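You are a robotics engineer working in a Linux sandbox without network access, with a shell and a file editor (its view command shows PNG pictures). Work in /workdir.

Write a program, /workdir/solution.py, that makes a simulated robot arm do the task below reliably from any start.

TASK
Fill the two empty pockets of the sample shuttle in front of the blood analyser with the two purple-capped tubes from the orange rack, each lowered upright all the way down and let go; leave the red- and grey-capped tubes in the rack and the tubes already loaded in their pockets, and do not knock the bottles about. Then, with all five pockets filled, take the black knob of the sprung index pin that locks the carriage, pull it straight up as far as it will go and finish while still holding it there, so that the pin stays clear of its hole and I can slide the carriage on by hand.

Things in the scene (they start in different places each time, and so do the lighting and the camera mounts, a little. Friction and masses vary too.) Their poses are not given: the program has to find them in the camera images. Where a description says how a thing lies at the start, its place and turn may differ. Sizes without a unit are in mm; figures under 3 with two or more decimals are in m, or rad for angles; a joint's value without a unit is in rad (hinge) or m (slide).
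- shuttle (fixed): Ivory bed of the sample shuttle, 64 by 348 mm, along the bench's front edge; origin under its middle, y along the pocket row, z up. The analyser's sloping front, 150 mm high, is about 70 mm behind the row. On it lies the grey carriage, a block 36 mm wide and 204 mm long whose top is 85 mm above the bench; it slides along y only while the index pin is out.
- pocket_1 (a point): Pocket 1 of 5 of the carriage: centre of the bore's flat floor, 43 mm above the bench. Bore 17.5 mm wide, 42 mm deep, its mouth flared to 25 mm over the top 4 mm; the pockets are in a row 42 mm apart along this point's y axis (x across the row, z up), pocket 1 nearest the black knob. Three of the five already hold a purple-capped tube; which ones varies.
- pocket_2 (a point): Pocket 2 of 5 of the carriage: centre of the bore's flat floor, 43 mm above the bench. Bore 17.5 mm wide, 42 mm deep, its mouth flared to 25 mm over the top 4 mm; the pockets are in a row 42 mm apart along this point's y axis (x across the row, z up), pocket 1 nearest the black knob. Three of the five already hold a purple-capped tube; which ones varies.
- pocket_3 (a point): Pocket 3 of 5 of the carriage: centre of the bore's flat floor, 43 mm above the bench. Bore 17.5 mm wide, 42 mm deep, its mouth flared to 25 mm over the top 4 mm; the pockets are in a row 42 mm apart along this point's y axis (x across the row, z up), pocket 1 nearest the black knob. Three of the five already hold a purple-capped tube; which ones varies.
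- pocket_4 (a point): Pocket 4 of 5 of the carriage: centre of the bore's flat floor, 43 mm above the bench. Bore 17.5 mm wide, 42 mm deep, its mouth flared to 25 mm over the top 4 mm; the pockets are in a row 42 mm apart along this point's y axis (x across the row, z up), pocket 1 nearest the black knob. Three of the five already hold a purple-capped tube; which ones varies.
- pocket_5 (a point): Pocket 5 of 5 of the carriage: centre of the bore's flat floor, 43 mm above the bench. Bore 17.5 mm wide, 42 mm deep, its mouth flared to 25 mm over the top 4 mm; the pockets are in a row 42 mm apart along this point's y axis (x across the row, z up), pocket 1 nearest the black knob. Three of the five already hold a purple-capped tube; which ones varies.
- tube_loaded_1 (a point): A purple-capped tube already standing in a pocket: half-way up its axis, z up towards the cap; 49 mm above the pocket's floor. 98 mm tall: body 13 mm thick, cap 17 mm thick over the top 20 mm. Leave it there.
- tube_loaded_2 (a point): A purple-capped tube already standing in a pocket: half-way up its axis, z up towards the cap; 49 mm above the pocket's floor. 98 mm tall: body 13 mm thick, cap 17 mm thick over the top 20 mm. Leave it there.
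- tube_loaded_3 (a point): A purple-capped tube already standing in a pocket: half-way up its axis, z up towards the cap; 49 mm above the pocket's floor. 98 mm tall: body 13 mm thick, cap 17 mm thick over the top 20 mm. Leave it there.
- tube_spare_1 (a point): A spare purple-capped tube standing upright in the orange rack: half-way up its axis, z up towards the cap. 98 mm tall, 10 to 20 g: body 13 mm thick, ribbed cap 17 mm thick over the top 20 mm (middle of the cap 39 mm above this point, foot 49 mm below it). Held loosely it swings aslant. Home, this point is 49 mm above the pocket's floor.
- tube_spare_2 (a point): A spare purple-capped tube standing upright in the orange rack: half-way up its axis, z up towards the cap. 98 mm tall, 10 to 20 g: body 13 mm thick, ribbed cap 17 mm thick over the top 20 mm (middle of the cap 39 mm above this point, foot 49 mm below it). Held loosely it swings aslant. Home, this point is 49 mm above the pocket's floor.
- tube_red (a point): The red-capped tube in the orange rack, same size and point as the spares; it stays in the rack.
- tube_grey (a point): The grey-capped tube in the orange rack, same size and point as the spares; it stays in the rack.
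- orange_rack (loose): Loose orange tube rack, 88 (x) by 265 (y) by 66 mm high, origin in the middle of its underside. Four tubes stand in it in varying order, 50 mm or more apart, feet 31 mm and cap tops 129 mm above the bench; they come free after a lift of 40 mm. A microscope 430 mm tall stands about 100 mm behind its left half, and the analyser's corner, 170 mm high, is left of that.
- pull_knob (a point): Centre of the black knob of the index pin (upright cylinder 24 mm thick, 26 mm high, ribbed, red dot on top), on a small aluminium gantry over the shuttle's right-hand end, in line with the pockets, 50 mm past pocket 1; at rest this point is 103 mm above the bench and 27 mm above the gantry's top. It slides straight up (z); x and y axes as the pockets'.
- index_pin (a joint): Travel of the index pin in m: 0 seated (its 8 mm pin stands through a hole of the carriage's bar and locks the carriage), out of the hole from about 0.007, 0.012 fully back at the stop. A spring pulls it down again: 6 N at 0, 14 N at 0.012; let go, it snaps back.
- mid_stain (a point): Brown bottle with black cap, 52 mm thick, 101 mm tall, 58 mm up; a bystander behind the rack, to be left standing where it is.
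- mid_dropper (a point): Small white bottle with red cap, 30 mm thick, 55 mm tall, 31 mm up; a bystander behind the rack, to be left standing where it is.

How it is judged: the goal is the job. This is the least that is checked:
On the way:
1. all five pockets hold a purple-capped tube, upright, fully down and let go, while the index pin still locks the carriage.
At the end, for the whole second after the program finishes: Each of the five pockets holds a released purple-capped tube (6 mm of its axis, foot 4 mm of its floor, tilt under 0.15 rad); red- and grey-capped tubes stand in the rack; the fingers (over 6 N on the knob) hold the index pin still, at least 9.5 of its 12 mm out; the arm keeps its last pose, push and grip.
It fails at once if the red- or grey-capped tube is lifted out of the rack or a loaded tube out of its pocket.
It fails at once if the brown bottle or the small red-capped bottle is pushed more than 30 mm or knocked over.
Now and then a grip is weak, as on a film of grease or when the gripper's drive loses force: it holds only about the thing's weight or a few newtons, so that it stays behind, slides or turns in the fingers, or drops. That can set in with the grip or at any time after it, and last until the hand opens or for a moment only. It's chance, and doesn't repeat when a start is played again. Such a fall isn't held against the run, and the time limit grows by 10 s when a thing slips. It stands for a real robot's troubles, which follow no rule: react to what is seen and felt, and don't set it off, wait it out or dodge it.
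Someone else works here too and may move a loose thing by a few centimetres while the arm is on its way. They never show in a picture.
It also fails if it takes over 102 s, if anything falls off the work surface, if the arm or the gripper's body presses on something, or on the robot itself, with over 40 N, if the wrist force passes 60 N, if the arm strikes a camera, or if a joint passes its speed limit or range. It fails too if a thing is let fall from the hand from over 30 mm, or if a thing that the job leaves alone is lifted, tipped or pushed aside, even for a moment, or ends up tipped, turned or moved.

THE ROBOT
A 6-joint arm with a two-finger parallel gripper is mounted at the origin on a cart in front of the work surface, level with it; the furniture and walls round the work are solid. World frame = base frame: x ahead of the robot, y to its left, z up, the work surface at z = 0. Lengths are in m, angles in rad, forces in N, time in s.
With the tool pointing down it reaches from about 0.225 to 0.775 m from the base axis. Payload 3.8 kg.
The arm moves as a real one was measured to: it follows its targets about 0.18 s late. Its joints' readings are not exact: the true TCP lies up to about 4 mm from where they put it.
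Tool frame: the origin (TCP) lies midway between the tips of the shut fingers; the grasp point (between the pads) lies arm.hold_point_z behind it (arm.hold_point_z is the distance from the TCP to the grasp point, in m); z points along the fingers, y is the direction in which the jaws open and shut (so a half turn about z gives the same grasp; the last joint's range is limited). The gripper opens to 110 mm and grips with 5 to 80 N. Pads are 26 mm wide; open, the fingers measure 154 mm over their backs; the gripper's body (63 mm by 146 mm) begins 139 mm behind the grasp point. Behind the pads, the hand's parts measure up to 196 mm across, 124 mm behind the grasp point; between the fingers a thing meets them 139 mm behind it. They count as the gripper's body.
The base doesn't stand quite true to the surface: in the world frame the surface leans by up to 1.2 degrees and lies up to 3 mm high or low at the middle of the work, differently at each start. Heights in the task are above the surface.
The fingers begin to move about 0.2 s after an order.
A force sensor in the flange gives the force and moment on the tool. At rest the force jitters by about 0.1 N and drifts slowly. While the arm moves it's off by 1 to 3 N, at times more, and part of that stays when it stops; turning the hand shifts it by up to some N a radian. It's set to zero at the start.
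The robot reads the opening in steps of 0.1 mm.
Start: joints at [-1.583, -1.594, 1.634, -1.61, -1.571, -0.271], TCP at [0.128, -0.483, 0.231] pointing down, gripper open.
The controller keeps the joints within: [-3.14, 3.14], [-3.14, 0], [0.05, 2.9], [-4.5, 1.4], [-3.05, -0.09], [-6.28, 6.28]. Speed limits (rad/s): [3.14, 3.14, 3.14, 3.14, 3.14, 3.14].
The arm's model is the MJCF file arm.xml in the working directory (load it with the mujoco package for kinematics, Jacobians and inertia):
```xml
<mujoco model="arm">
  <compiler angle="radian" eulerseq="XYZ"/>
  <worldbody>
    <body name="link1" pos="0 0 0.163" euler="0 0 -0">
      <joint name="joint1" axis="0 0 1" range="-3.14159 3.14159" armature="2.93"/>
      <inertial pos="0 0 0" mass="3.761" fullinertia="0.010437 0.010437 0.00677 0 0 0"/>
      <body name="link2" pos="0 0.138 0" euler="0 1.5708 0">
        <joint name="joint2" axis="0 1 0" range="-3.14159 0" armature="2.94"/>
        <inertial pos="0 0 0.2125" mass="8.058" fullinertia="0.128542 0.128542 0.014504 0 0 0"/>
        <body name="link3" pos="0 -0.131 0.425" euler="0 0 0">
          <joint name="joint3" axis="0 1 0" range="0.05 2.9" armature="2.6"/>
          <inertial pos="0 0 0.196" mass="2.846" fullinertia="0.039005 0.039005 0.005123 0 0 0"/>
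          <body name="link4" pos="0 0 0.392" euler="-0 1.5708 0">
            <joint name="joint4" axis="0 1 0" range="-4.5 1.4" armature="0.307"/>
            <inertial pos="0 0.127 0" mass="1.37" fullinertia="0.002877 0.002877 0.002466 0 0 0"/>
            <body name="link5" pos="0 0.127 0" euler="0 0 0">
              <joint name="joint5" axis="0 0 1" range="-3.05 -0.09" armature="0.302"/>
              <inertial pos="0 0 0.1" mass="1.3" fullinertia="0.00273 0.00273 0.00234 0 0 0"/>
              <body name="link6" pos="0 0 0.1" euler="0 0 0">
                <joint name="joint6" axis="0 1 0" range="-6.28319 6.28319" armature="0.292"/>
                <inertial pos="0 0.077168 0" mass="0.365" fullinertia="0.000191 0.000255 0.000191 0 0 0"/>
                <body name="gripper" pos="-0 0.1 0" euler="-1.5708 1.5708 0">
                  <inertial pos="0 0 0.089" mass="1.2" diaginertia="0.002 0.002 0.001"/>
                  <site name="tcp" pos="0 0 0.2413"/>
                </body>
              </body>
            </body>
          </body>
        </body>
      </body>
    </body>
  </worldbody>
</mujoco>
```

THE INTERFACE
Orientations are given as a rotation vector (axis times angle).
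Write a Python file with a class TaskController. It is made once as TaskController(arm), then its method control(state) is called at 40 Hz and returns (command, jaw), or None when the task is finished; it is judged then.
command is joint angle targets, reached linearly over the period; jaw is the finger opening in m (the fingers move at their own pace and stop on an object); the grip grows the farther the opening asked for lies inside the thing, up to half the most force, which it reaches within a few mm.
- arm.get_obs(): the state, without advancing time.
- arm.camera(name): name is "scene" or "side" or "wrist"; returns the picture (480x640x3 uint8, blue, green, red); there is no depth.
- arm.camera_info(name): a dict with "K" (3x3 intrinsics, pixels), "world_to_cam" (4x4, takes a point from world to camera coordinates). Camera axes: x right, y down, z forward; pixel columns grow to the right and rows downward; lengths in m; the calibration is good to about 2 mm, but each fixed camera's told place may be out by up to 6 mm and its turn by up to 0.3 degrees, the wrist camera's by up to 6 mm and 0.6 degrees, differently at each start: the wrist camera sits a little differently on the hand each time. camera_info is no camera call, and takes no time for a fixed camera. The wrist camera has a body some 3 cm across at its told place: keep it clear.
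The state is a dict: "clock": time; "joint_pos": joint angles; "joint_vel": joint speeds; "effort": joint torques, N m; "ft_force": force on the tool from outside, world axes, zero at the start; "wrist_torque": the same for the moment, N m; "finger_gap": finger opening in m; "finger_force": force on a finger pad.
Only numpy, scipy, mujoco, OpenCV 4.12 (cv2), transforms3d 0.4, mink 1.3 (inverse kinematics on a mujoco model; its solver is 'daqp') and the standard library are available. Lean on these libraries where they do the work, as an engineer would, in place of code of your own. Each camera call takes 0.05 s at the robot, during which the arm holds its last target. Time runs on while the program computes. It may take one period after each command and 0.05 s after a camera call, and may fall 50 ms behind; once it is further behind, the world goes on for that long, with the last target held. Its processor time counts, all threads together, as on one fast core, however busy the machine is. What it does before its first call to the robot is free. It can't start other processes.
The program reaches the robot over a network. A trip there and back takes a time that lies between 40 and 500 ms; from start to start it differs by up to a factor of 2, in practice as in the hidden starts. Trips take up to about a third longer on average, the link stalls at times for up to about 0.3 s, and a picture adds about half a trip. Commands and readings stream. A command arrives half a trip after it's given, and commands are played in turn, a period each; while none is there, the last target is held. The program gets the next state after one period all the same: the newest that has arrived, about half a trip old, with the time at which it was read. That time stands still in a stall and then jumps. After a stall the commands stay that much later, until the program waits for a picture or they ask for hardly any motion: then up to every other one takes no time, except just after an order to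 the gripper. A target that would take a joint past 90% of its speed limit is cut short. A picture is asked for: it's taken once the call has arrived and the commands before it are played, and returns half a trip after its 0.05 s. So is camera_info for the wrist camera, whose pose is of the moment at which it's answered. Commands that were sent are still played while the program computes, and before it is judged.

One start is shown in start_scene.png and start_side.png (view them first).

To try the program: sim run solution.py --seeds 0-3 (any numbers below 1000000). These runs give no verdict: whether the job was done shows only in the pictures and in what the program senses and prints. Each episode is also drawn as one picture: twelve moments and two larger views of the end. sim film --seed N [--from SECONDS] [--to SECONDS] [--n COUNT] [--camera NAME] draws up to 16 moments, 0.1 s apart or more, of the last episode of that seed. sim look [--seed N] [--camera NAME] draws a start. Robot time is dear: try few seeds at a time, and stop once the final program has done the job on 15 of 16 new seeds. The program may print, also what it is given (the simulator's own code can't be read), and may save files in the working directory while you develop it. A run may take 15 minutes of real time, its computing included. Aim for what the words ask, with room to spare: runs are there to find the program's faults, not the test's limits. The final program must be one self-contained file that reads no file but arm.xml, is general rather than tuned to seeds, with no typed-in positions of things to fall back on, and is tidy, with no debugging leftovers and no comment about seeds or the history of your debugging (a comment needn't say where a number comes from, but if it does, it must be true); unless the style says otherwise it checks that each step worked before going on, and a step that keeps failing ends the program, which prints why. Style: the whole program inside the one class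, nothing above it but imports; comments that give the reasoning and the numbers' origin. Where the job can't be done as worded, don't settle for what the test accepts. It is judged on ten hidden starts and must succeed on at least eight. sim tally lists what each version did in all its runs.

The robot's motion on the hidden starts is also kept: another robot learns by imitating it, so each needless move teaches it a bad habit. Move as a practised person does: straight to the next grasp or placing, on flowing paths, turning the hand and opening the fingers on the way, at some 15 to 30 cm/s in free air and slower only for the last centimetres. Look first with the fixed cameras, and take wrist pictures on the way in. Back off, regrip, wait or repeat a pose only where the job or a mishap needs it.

View /workdir/start_scene.png

View /workdir/start_side.png

```bash
cd /workdir; ls -la; cat arm.xml; sim --help; sim run --help; sim look --help; sim film --help; nproc
```

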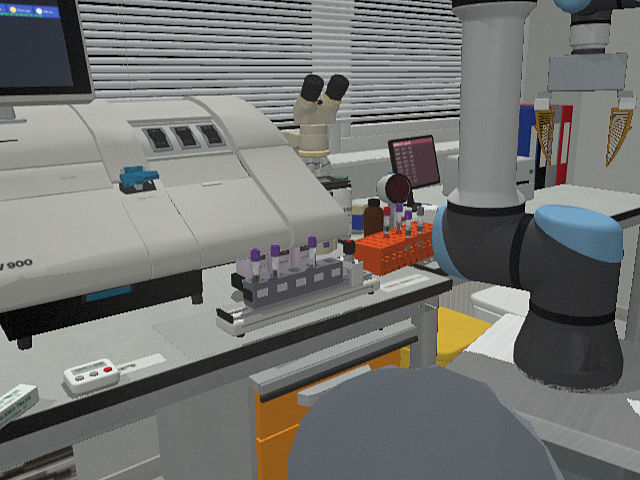

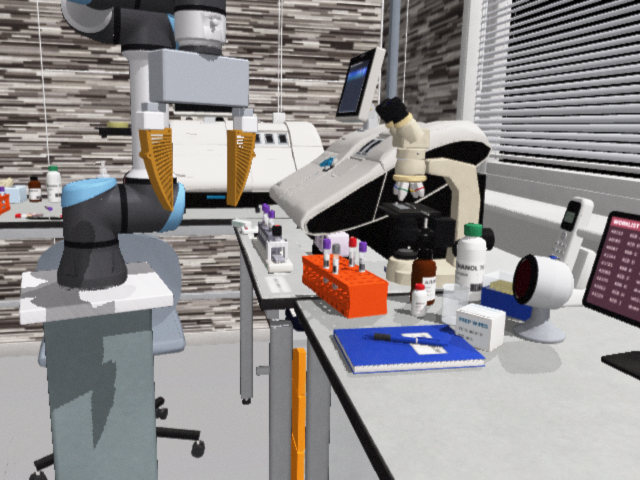

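```text
total 1044
drwxr-xr-x  3 agent agent   4096 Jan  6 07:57 .
drwxr-xr-x 23 root  root    4096 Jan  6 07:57 ..
-rw-r--r--  1 agent agent   1907 Jan  1  1970 arm.xml
drwxr-xr-x  2 agent agent   4096 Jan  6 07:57 pics
-rw-r--r--  1 agent agent 533272 Jan  1  1970 start_scene.png
-rw-r--r--  1 agent agent 515520 Jan  1  1970 start_side.png
<mujoco model="arm">
  <compiler angle="radian" eulerseq="XYZ"/>
  <worldbody>
    <body name="link1" pos="0 0 0.163" euler="0 0 -0">
      <joint name="joint1" axis="0 0 1" range="-3.14159 3.14159" armature="2.93"/>
      <inertial pos="0 0 0" mass="3.761" fullinertia="0.010437 0.010437 0.00677 0 0 0"/>
      <body name="link2" pos="0 0.138 0" euler="0 1.5708 0">
        <joint name="joint2" axis="0 1 0" range="-3.14159 0" armature="2.94"/>
        <inertial pos="0 0 0.2125" mass="8.058" fullinertia="0.128542 0.128542 0.014504 0 0 0"/>
        <body name="link3" pos="0 -0.131 0.425" euler="0 0 0">
          <joint name="joint3" axis="0 1 0" range="0.05 2.9" armature="2.6"/>
          <inertial pos="0 0 0.196" mass="2.846" fullinertia="0.039005 0.039005 0.005123 0 0 0"/>
          <body name="link4" pos="0 0 0.392" euler="-0 1.5708 0">
            <joint name="joint4" axis="0 1 0" range="-4.5 1.4" armature="0.307"/>
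            <inertial pos="0 0.127 0" mass="1.37" fullinertia="0.002877 0.002877 0.002466 0 0 0"/>
            <body name="link5" pos="0 0.127 0" euler="0 0 0">
              <joint name="joint5" axis="0 0 1" range="-3.05 -0.09" armature="0.302"/>
              <inertial pos="0 0 0.1" mass="1.3" fullinertia="0.00273 0.00273 0.00234 0 0 0"/>
              <body name="link6" pos="0 0 0.1" euler="0 0 0">
                <joint name="joint6" axis="0 1 0" range="-6.28319 6.28319" armature="0.292"/>
                <inertial pos="0 0.077168 0" mass="0.365" fullinertia="0.000191 0.000255 0.000191 0 0 0"/>
                <body name="gripper" pos="-0 0.1 0" euler="-1.5708 1.5708 0">
                  <inertial pos="0 0 0.089" mass="1.2" diaginertia="0.002 0.002 0.001"/>
                  <site name="tcp" pos="0 0 0.2413"/>
                </body>
              </body>
            </body>
          </body>
        </body>
      </body>
    </body>
  </worldbody>
</mujoco>usage: sim [-h] {run,look,film,tally} ...

positional arguments:
  {run,look,film,tally}

options:
  -h, --help            show this help message and exit
usage: sim run [-h] [--seeds SEEDS] [--film] program

positional arguments:
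  program

options:
  -h, --help     show this help message and exit
  --seeds SEEDS
  --film
usage: sim look [-h] [--seed SEED] [--camera CAMERA]

options:
  -h, --help       show this help message and exit
  --seed SEED
  --camera CAMERA
usage: sim film [-h] [--seed SEED] [--from START] [--to STOP] [--n N]
                [--camera CAMERA]

options:
  -h, --help       show this help message and exit
  --seed SEED
  --from START
  --to STOP
  --n N
  --camera CAMERA
4
```

```bash
cd /workdir; mkdir -p dev; cat > dev/p0.py <<'E'
import numpy as np, cv2, pickle, time, os
class TaskController:
    def __init__(s, arm):
        s.arm=arm
        print([a for a in dir(arm) if not a.startswith('_')], arm.hold_point_z)
        d={}
        print(arm.get_obs())
        for n in ['scene','side','wrist']:
            d[n]=(arm.camera(n),arm.camera_info(n))
            print(n,d[n][1], arm.get_obs()['clock'])
        d['obs']=arm.get_obs()
        k=len([f for f in os.listdir('dev') if f.startswith('s_')])
        pickle.dump(d,open(f'dev/s_{k}.pkl','wb'))
    def control(s,st): return None
E
sim run dev/p0.py --seeds 0; ls pics dev; for s in 1 2 3; do sim look --seed $s; done; ls pics
```

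```text
seed 0: ran (2.18 s)
  peaks (forces smoothed over 0.04 s; joint_speed as a share of its limit): {'wrist_N': 0.02, 'joint_speed': 0.0}
  printed:
    ['Unreachable', 'camera', 'camera_info', 'get_obs', 'hold_point_z'] 0.0189
    {'clock': 0.0, 'joint_pos': array([-1.583304, -1.594296,  1.633812, -1.610304, -1.5708  , -0.271308]), 'joint_vel': array([ 0.00127765, -0.00049329, -0.00213132, -0.00125989, -0.00186421,
           -0.00032112]), 'effort': array([-1.36701703e-01, -2.29787501e+01, -2.45875869e+01, -2.86274472e+00,
           -8.37668828e-03,  1.23235799e-02]), 'ft_force': array([0., 0., 0.]), 'wrist_torque': array([-6.70160379e-05, -9.42937064e-04,  5.70392436e-04]), 'finger_force': 0.0, 'finger_gap': 0.11055899999999999}
    scene {'K': array([[574.91110928,   0.        , 323.57211697],
           [  0.        , 574.91110928, 236.04244371],
           [  0.        ,   0.        ,   1.        ]]), 'world_to_cam': array([[-0.82863545, -0.55893207, -0.03095537,  0.34077363],
           [-0.12037143,  0.23191371, -0.96525994,  0.17330733],
           [ 0.54669371, -0.79612246, -0.25945137,  0.86878428],
           [ 0.        ,  0.        ,  0.        ,  1.        ]])} 0.1833
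    side {'K': array([[547.73054768,   0.        , 318.42898138],
           [  0.        , 547.73054768, 233.25515346],
           [  0.        ,   0.        ,   1.        ]]), 'world_to_cam': array([[ 0.88045128, -0.47326463, -0.02874273, -0.51661672],
           [-0.11733503, -0.15874976, -0.98032189,  0.13034132],
           [ 0.45938877,  0.86649819, -0.19530195,  1.25950588],
           [ 0.        ,  0.        ,  0.        ,  1.        ]])} 0.4333
    wrist {'K': array([[428.33422486,   0.        , 312.48939665],
           [  0.        , 428.33422486, 231.13119058],
           [  0.        ,   0.        ,   1.        ]]), 'world_to_cam': array([[-0.96671127, -0.25586765,  0.00102755,  0.00497943],
           [-0.24849028,  0.9397807 ,  0.23465893,  0.45606462],
           [-0.0610073 ,  0.22659209, -0.97207723,  0.57467362],
           [ 0.        ,  0.        ,  0.        ,  1.        ]])} 0.8167
1 run
dev:
p0.py
s_0.pkl

pics:
picture: /workdir/pics/look_1.png
picture: /workdir/pics/look_2.png
picture: /workdir/pics/look_3.png
look_1.png
look_2.png
look_3.png
```

View /workdir/pics/look_1.png

```bash
cd /workdir; cat > dev/a.py <<'E'
import pickle,cv2,numpy as np,mujoco
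np.set_printoptions(precision=4,suppress=True)
d=pickle.load(open('dev/s_0.pkl','rb'))
m=mujoco.MjModel.from_xml_path('arm.xml');D=mujoco.MjData(m)
D.qpos[:]=d['obs']['joint_pos'];mujoco.mj_forward(m,D)
T=np.eye(4);T[:3,:3]=D.site_xmat[0].reshape(3,3);T[:3,3]=D.site_xpos[0];print(T)
for n in ['scene','side','wrist']:
    C=np.linalg.inv(d[n][1]['world_to_cam']);print(n,C)
print(np.linalg.inv(T)@C)
cv2.imwrite('pics/w.png',d['wrist'][0])
a=cv2.resize(d['scene'][0][170:350,200:460],None,fx=4,fy=4,interpolation=cv2.INTER_CUBIC)
b=cv2.resize(d['side'][0][170:350,220:480],None,fx=4,fy=4,interpolation=cv2.INTER_CUBIC)
cv2.imwrite('pics/z.png',np.vstack([a,b]))
E
python dev/a.py
```

View /workdir/pics/z.png

View /workdir/pics/w.png

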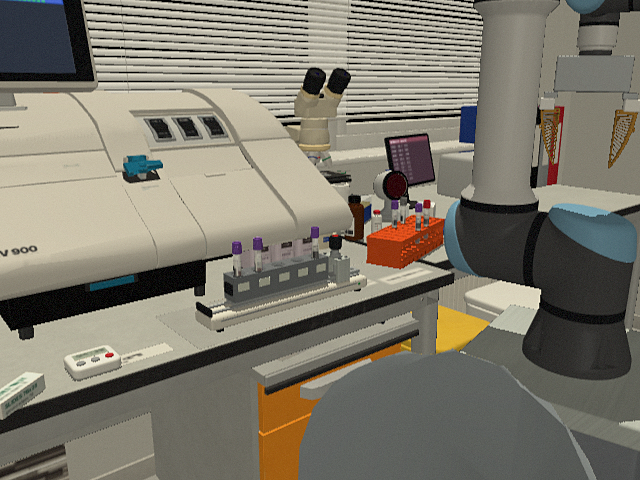

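```text
[[-0.2559  0.9667  0.      0.128 ]
 [ 0.9667  0.2559  0.     -0.4833]
 [ 0.      0.     -1.      0.2311]
 [ 0.      0.      0.      1.    ]]
scene [[-0.8286 -0.1204  0.5467 -0.1717]
 [-0.5589  0.2319 -0.7961  0.8419]
 [-0.031  -0.9653 -0.2595  0.4032]
 [ 0.      0.      0.      1.    ]]
side [[ 0.8805 -0.1173  0.4594 -0.1085]
 [-0.4733 -0.1587  0.8665 -1.3152]
 [-0.0287 -0.9803 -0.1953  0.3589]
 [ 0.      0.      0.      1.    ]]
wrist [[-0.9667 -0.2485 -0.061   0.1532]
 [-0.2559  0.9398  0.2266 -0.5575]
 [ 0.001   0.2347 -0.9721  0.4516]
 [ 0.      0.      0.      1.    ]]
[[ 0.      0.9721  0.2346 -0.0782]
 [-1.      0.0003 -0.001   0.0054]
 [-0.001  -0.2346  0.9721 -0.2205]
 [ 0.      0.      0.      1.    ]]
```

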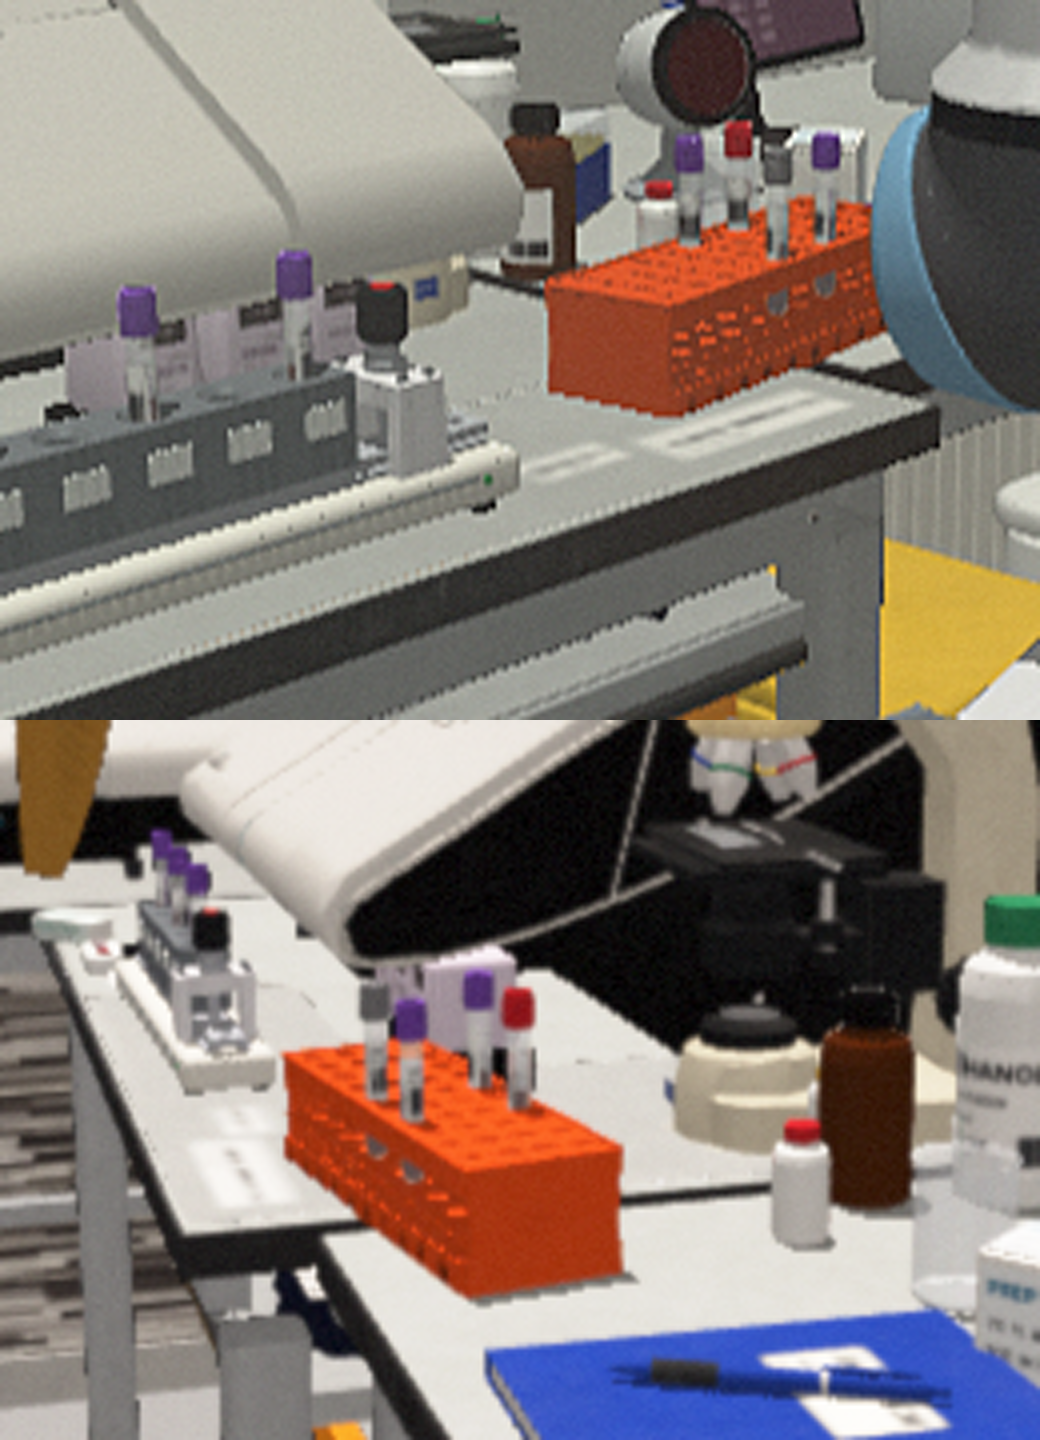

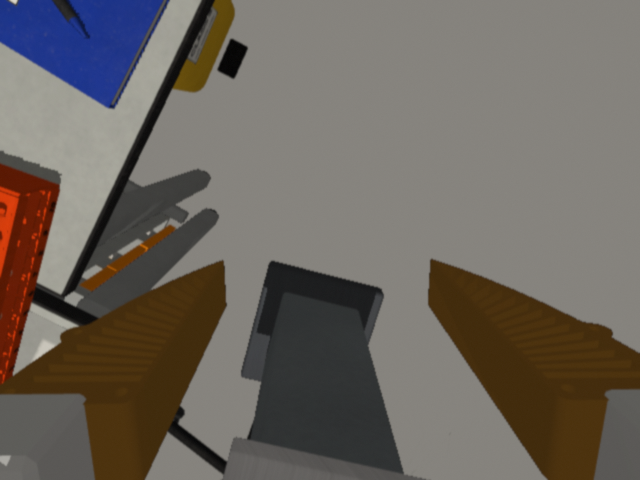

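```bash
cd /workdir; mkdir -p dev/look; for s in 1 2 3 4 5 6 7 8 9 10 11 12; do for c in scene side; do f=$(sim look --seed $s --camera $c | awk '{print $2}'); cp $f dev/look/${c}_$s.png; done; done
cat > dev/b.py <<'E'
import pickle,cv2,numpy as np
np.set_printoptions(precision=4,suppress=True)
d=pickle.load(open('dev/s_0.pkl','rb'))
P={n:d[n][1]['K']@d[n][1]['world_to_cam'][:3] for n in ['scene','side']}
def tri(a,b):
    a=np.array([200+a[0]/4-.5,170+a[1]/4-.5]);b=np.array([220+b[0]/4-.5,170+(b[1]-720)/4-.5])
    X=cv2.triangulatePoints(P['scene'],P['side'],a.reshape(2,1),b.reshape(2,1))[:,0];return X[:3]/X[3]
for n,a,b in [('dot',(382,287),(211,913)),('t1',(294,275),(198,880)),('t3',(137,310),(179,863)),('s1',(689,153),(479,990)),('s2',(826,151),(411,1019)),('red',(738,138),(518,1008)),('grey',(778,163),(374,1001)),('drop',(659,190),(803,1131))]:print(n,tri(a,b))
rows=[]
for s in range(1,13):
    a=cv2.imread(f'dev/look/scene_{s}.png')[170:350,180:480];b=cv2.imread(f'dev/look/side_{s}.png')[170:350,220:460]
    rows.append(np.hstack([a,b]))
im=np.vstack([np.hstack(rows[i:i+2]) for i in range(0,12,2)])
cv2.imwrite('pics/z.png',cv2.resize(im,None,fx=1.5,fy=1.5,interpolation=cv2.INTER_CUBIC))
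E
python dev/b.py
```

View /workdir/pics/z.png

```text
dot [0.4597 0.0176 0.1168]
t1 [0.4721 0.0661 0.1324]
t3 [0.4923 0.1476 0.1336]
s1 [ 0.4775 -0.3054  0.116 ]
s2 [ 0.4111 -0.3491  0.1156]
red [ 0.4719 -0.3553  0.1157]
grey [ 0.4162 -0.2994  0.1169]
drop [ 0.5833 -0.4509  0.0526]
```

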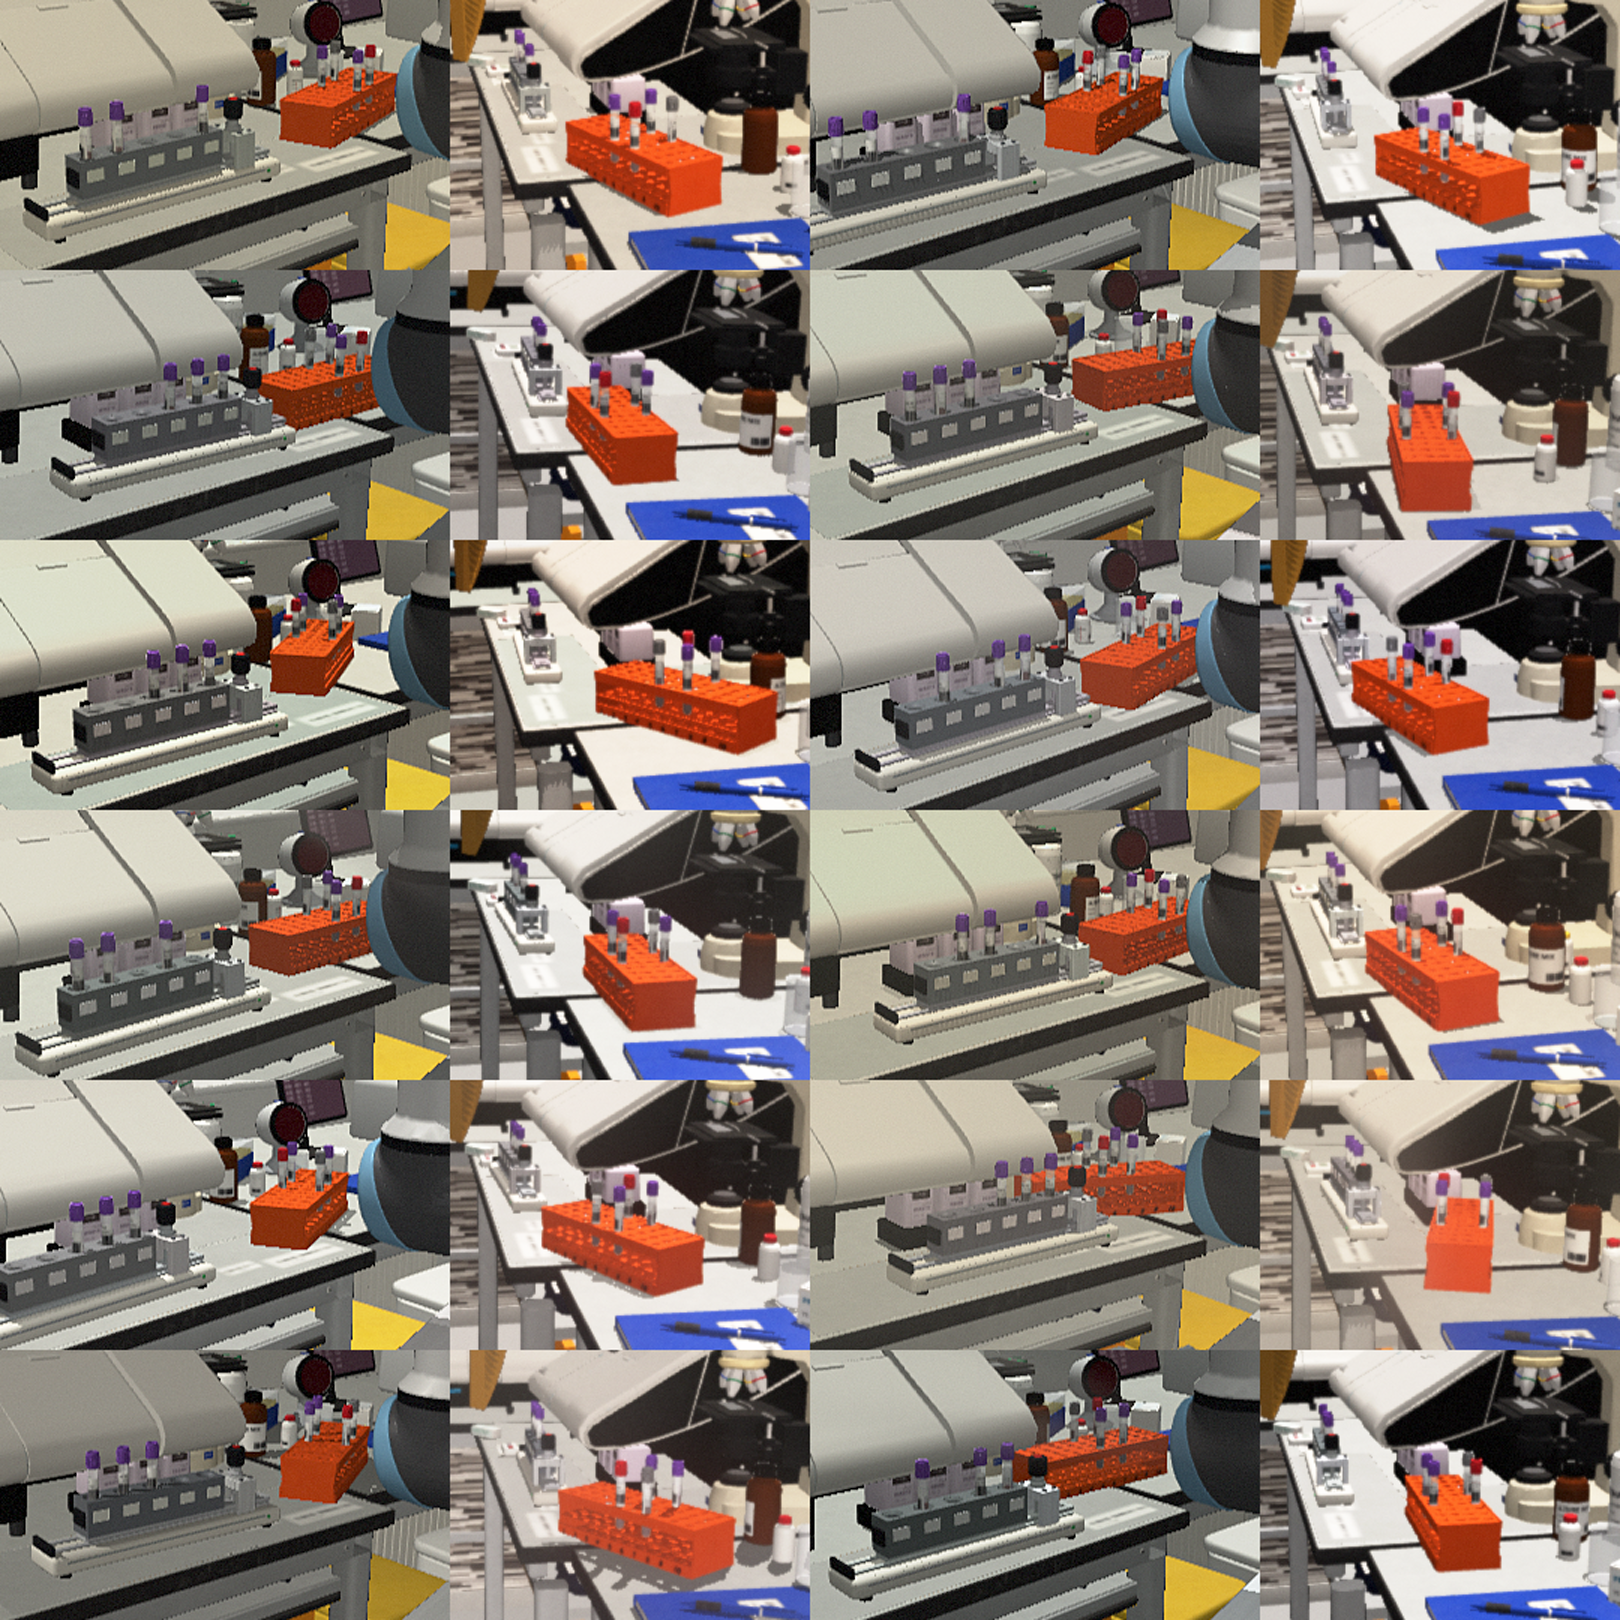

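```bash
cd /workdir; cat > dev/p1.py <<'E'
import numpy as np, cv2, pickle, mujoco, mink
from scipy.spatial.transform import Rotation as Rot
class TaskController:
    def __init__(s, arm):
        s.arm=arm
        s.m=mujoco.MjModel.from_xml_path('arm.xml'); s.c=mink.Configuration(s.m)
        s.t=mink.FrameTask('tcp','site',1,1)
        s.st=arm.get_obs(); s.q=s.st['joint_pos'].copy(); s.c.update(s.q)
        T=s.c.get_transform_frame_to_world('tcp','site').as_matrix()
        s.p=T[:3,3].copy(); s.yaw=np.arctan2(T[1,0],T[0,0]); s.jaw=0.11
        s.pics=[];s.log=[];s.g=s.run()
    def ik(s,p,yaw):
        R=Rot.from_euler('xz',[np.pi,yaw]).as_matrix()
        s.t.set_target(mink.SE3.from_rotation_and_translation(mink.SO3.from_matrix(R),p))
        for _ in range(3): s.c.integrate_inplace(mink.solve_ik(s.c,[s.t],1,'daqp',1e-9),1)
        return s.c.q.copy()
    def move(s,p,yaw=None,T=1.5):
        p=np.array(p,float);yaw=s.yaw if yaw is None else yaw
        p0,y0=s.p,s.yaw;n=int(T*40)
        for i in range(1,n+1):
            u=i/n;u=u**3*(10-15*u+6*u*u)
            s.p=p0+(p-p0)*u;s.yaw=y0+(yaw-y0)*u;s.q=s.ik(s.p,s.yaw);yield
    def wait(s,T):
        for i in range(int(T*40)):yield
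    def pic(s,tag,names=('wrist',)):
        yield from s.wait(.5)
        d={'tag':tag,'obs':s.st,'q':s.q}
        for n in names:d[n]=(s.arm.camera(n),s.arm.camera_info(n))
        s.pics.append(d)
    def run(s):
        A=('wrist','scene','side')
        yield from s.pic('start',A)
        yaw=np.arctan2(.97,.24);s.jaw=.04
        yield from s.move([.411,-.349,.23],yaw,2.2);yield from s.pic('rack_hi',A)
        yield from s.move([.411,-.349,.16],T=.8);yield from s.pic('rack_lo')
        yield from s.move([.411,-.349,.23],T=.8)
        yield from s.move([.482,.107,.26],T=2.5);yield from s.pic('sh_hi',A)
        s.jaw=.017
        yield from s.move([.482,.107,.19],T=.8);yield from s.pic('sh_lo',A)
        s.jaw=0
        yield from s.move([.503,.189,.19],T=.8);yield from s.pic('sh_5')
        s.jaw=.045
        yield from s.move([.46,.0176,.17],T=1.2);yield from s.pic('knob',A)
        pickle.dump((s.pics,s.log),open('dev/p1.pkl','wb'))
    def control(s,st):
        s.st=st
        try: next(s.g)
        except StopIteration: return None
        s.log.append((st,s.q.copy(),s.jaw))
        return s.q,s.jaw
E
sim run dev/p1.py --seeds 0
cat > dev/c.py <<'E'
import pickle,cv2,numpy as np,mujoco
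np.set_printoptions(precision=4,suppress=True,linewidth=150)
pics,log=pickle.load(open('dev/p1.pkl','rb'))
m=mujoco.MjModel.from_xml_path('arm.xml');D=mujoco.MjData(m)
def fk(q):
    D.qpos[:]=q;mujoco.mj_kinematics(m,D)
    T=np.eye(4);T[:3,:3]=D.site_xmat[0].reshape(3,3);T[:3,3]=D.site_xpos[0];return T
for d in pics:
    T=fk(d['obs']['joint_pos']);M=np.linalg.inv(T)@np.linalg.inv(d['wrist'][1]['world_to_cam'])
    print(d['tag'],d['obs']['clock'],T[:3,3]-fk(d['q'])[:3,3],M[:3,3],M[:3,2],d['obs']['ft_force'],d['obs']['finger_gap'])
im=[d['wrist'][0] for d in pics[1:]]
cv2.imwrite('pics/z.png',np.vstack([np.hstack(im[i:i+2]) for i in (0,2,4)]))
cv2.imwrite('pics/w.png',np.vstack([np.hstack([pics[i]['scene'][0],pics[i]['side'][0]]) for i in (1,4,6)]))
for st,q,j in log[20:150:5]:print(round(st['clock'],3),fk(q)[:3,3],fk(st['joint_pos'])[:3,3],st['ft_force'],st['finger_gap'])
E
python dev/c.py
```

View /workdir/pics/z.png

View /workdir/pics/w.png

```text
seed 0: ran (19.08 s)
  peaks (forces smoothed over 0.04 s; joint_speed as a share of its limit): {'wrist_N': 0.99, 'joint_speed': 0.3}
seed 0 drawn, picture: /workdir/pics/film_2_0.png
1 run
start 0.4333 [0. 0. 0.] [-0.0782  0.0054 -0.2205] [ 0.2347 -0.001   0.9721] [-0.0954  0.0704 -0.1042] 0.110011
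rack_hi 4.0 [-0. -0. -0.] [-0.0782  0.0054 -0.2205] [ 0.2346 -0.0009  0.9721] [ 3.599  -1.9415 -0.3336] 0.040004
rack_lo 6.1833 [-0.      0.      0.0001] [-0.0782  0.0054 -0.2204] [ 0.2346 -0.0009  0.9721] [ 4.3539 -1.8413  0.3213] 0.040004
sh_hi 10.375 [-0. -0. -0.] [-0.0781  0.0054 -0.2205] [ 0.2347 -0.001   0.9721] [ 4.6876 -2.4304  0.1427] 0.040004
sh_lo 12.5583 [-0.      0.      0.0001] [-0.0782  0.0054 -0.2204] [ 0.2347 -0.0009  0.9721] [ 4.4517 -1.8789  0.3593] 0.016988
sh_5 14.7417 [-0.0001 -0.0002 -0.    ] [-0.078   0.0054 -0.2205] [ 0.2347 -0.0009  0.9721] [ 4.3311 -2.4527 -0.7083] 0.000411
knob 16.8333 [0.     0.0001 0.    ] [-0.0783  0.0054 -0.2205] [ 0.2347 -0.001   0.9721] [ 4.3974 -1.3579 -0.3399] 0.044936
0.433 [ 0.128  -0.4833  0.2311] [ 0.128  -0.4833  0.2311] [-0.0954  0.0704 -0.1042] 0.110011
1.425 [ 0.1288 -0.483   0.2311] [ 0.128  -0.4833  0.2311] [ 0.0094  0.3341 -0.0748] 0.110011
1.55 [ 0.1325 -0.4812  0.2311] [ 0.128  -0.4833  0.2311] [ 0.1187 -0.1656 -0.0706] 0.110011
1.675 [ 0.1407 -0.4773  0.231 ] [ 0.1284 -0.4831  0.2311] [-0.3979 -0.0825 -0.0376] 0.103161
1.8 [ 0.154 -0.471  0.231] [ 0.1306 -0.4821  0.2311] [-0.6471 -0.0828 -0.221 ] 0.057677
1.925 [ 0.1724 -0.4622  0.2309] [ 0.1363 -0.4794  0.231 ] [ 0.219  0.014 -0.297] 0.041236999999999996
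2.05 [ 0.1955 -0.4513  0.2308] [ 0.1466 -0.4746  0.231 ] [ 0.1493 -0.5237 -0.1546] 0.040140999999999996
2.175 [ 0.2223 -0.4386  0.2307] [ 0.1619 -0.4674  0.2309] [-1.306  -0.4353 -0.1171] 0.040004
2.3 [ 0.2514 -0.4247  0.2306] [ 0.1821 -0.458   0.2309] [0.0173 0.508  0.4142] 0.040004
2.425 [ 0.2815 -0.4105  0.2305] [ 0.2054 -0.4471  0.2308] [ 0.3806 -0.3928 -0.7756] 0.040004
2.55 [ 0.311  -0.3965  0.2304] [ 0.2322 -0.4345  0.2307] [ 0.9659 -0.8091 -0.3048] 0.040004
2.675 [ 0.3383 -0.3835  0.2303] [ 0.2612 -0.4208  0.2306] [ 2.0566 -0.4235 -0.5766] 0.040004
2.8 [ 0.3623 -0.3721  0.2302] [ 0.2908 -0.4069  0.2305] [ 3.3298 -1.0194 -1.2552] 0.040004
2.925 [ 0.3817 -0.3629  0.2301] [ 0.3192 -0.3933  0.2304] [ 4.2941 -1.4404 -0.4437] 0.040004
3.05 [ 0.3961 -0.3561  0.2301] [ 0.3452 -0.3809  0.2303] [ 3.4748 -2.3126  0.6204] 0.040004
3.175 [ 0.4052 -0.3517  0.23  ] [ 0.3674 -0.3701  0.2302] [ 3.448  -1.6733 -0.8521] 0.040004
3.3 [ 0.4097 -0.3496  0.23  ] [ 0.3851 -0.3616  0.2301] [ 4.2838 -1.9822 -0.5453] 0.040004
3.425 [ 0.411 -0.349  0.23 ] [ 0.3978 -0.3554  0.2301] [ 4.0831 -1.9909  0.1123] 0.040004
3.55 [ 0.411 -0.349  0.23 ] [ 0.4056 -0.3516  0.23  ] [ 4.6381 -2.3585 -0.5154] 0.040004
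3.675 [ 0.411 -0.349  0.23 ] [ 0.4093 -0.3498  0.23  ] [ 4.0374 -1.8185 -0.3575] 0.040004
3.8 [ 0.411 -0.349  0.23 ] [ 0.4106 -0.3492  0.23  ] [ 4.1409 -2.2087 -0.2704] 0.040004
3.925 [ 0.411 -0.349  0.23 ] [ 0.4109 -0.3491  0.23  ] [ 3.869  -2.2023 -0.3865] 0.040004
4.933 [ 0.411  -0.349   0.2295] [ 0.411 -0.349  0.23 ] [ 4.0201 -1.9627 -0.1853] 0.040004
5.058 [ 0.411  -0.349   0.2228] [ 0.411 -0.349  0.23 ] [ 3.9539 -2.0381 -0.4047] 0.040004
5.183 [ 0.411 -0.349  0.207] [ 0.411  -0.349   0.2297] [ 4.0718 -2.2169 -0.0199] 0.040004
5.308 [ 0.411  -0.349   0.1869] [ 0.4111 -0.3491  0.2261] [ 4.6701 -2.3963  0.2226] 0.040004
```

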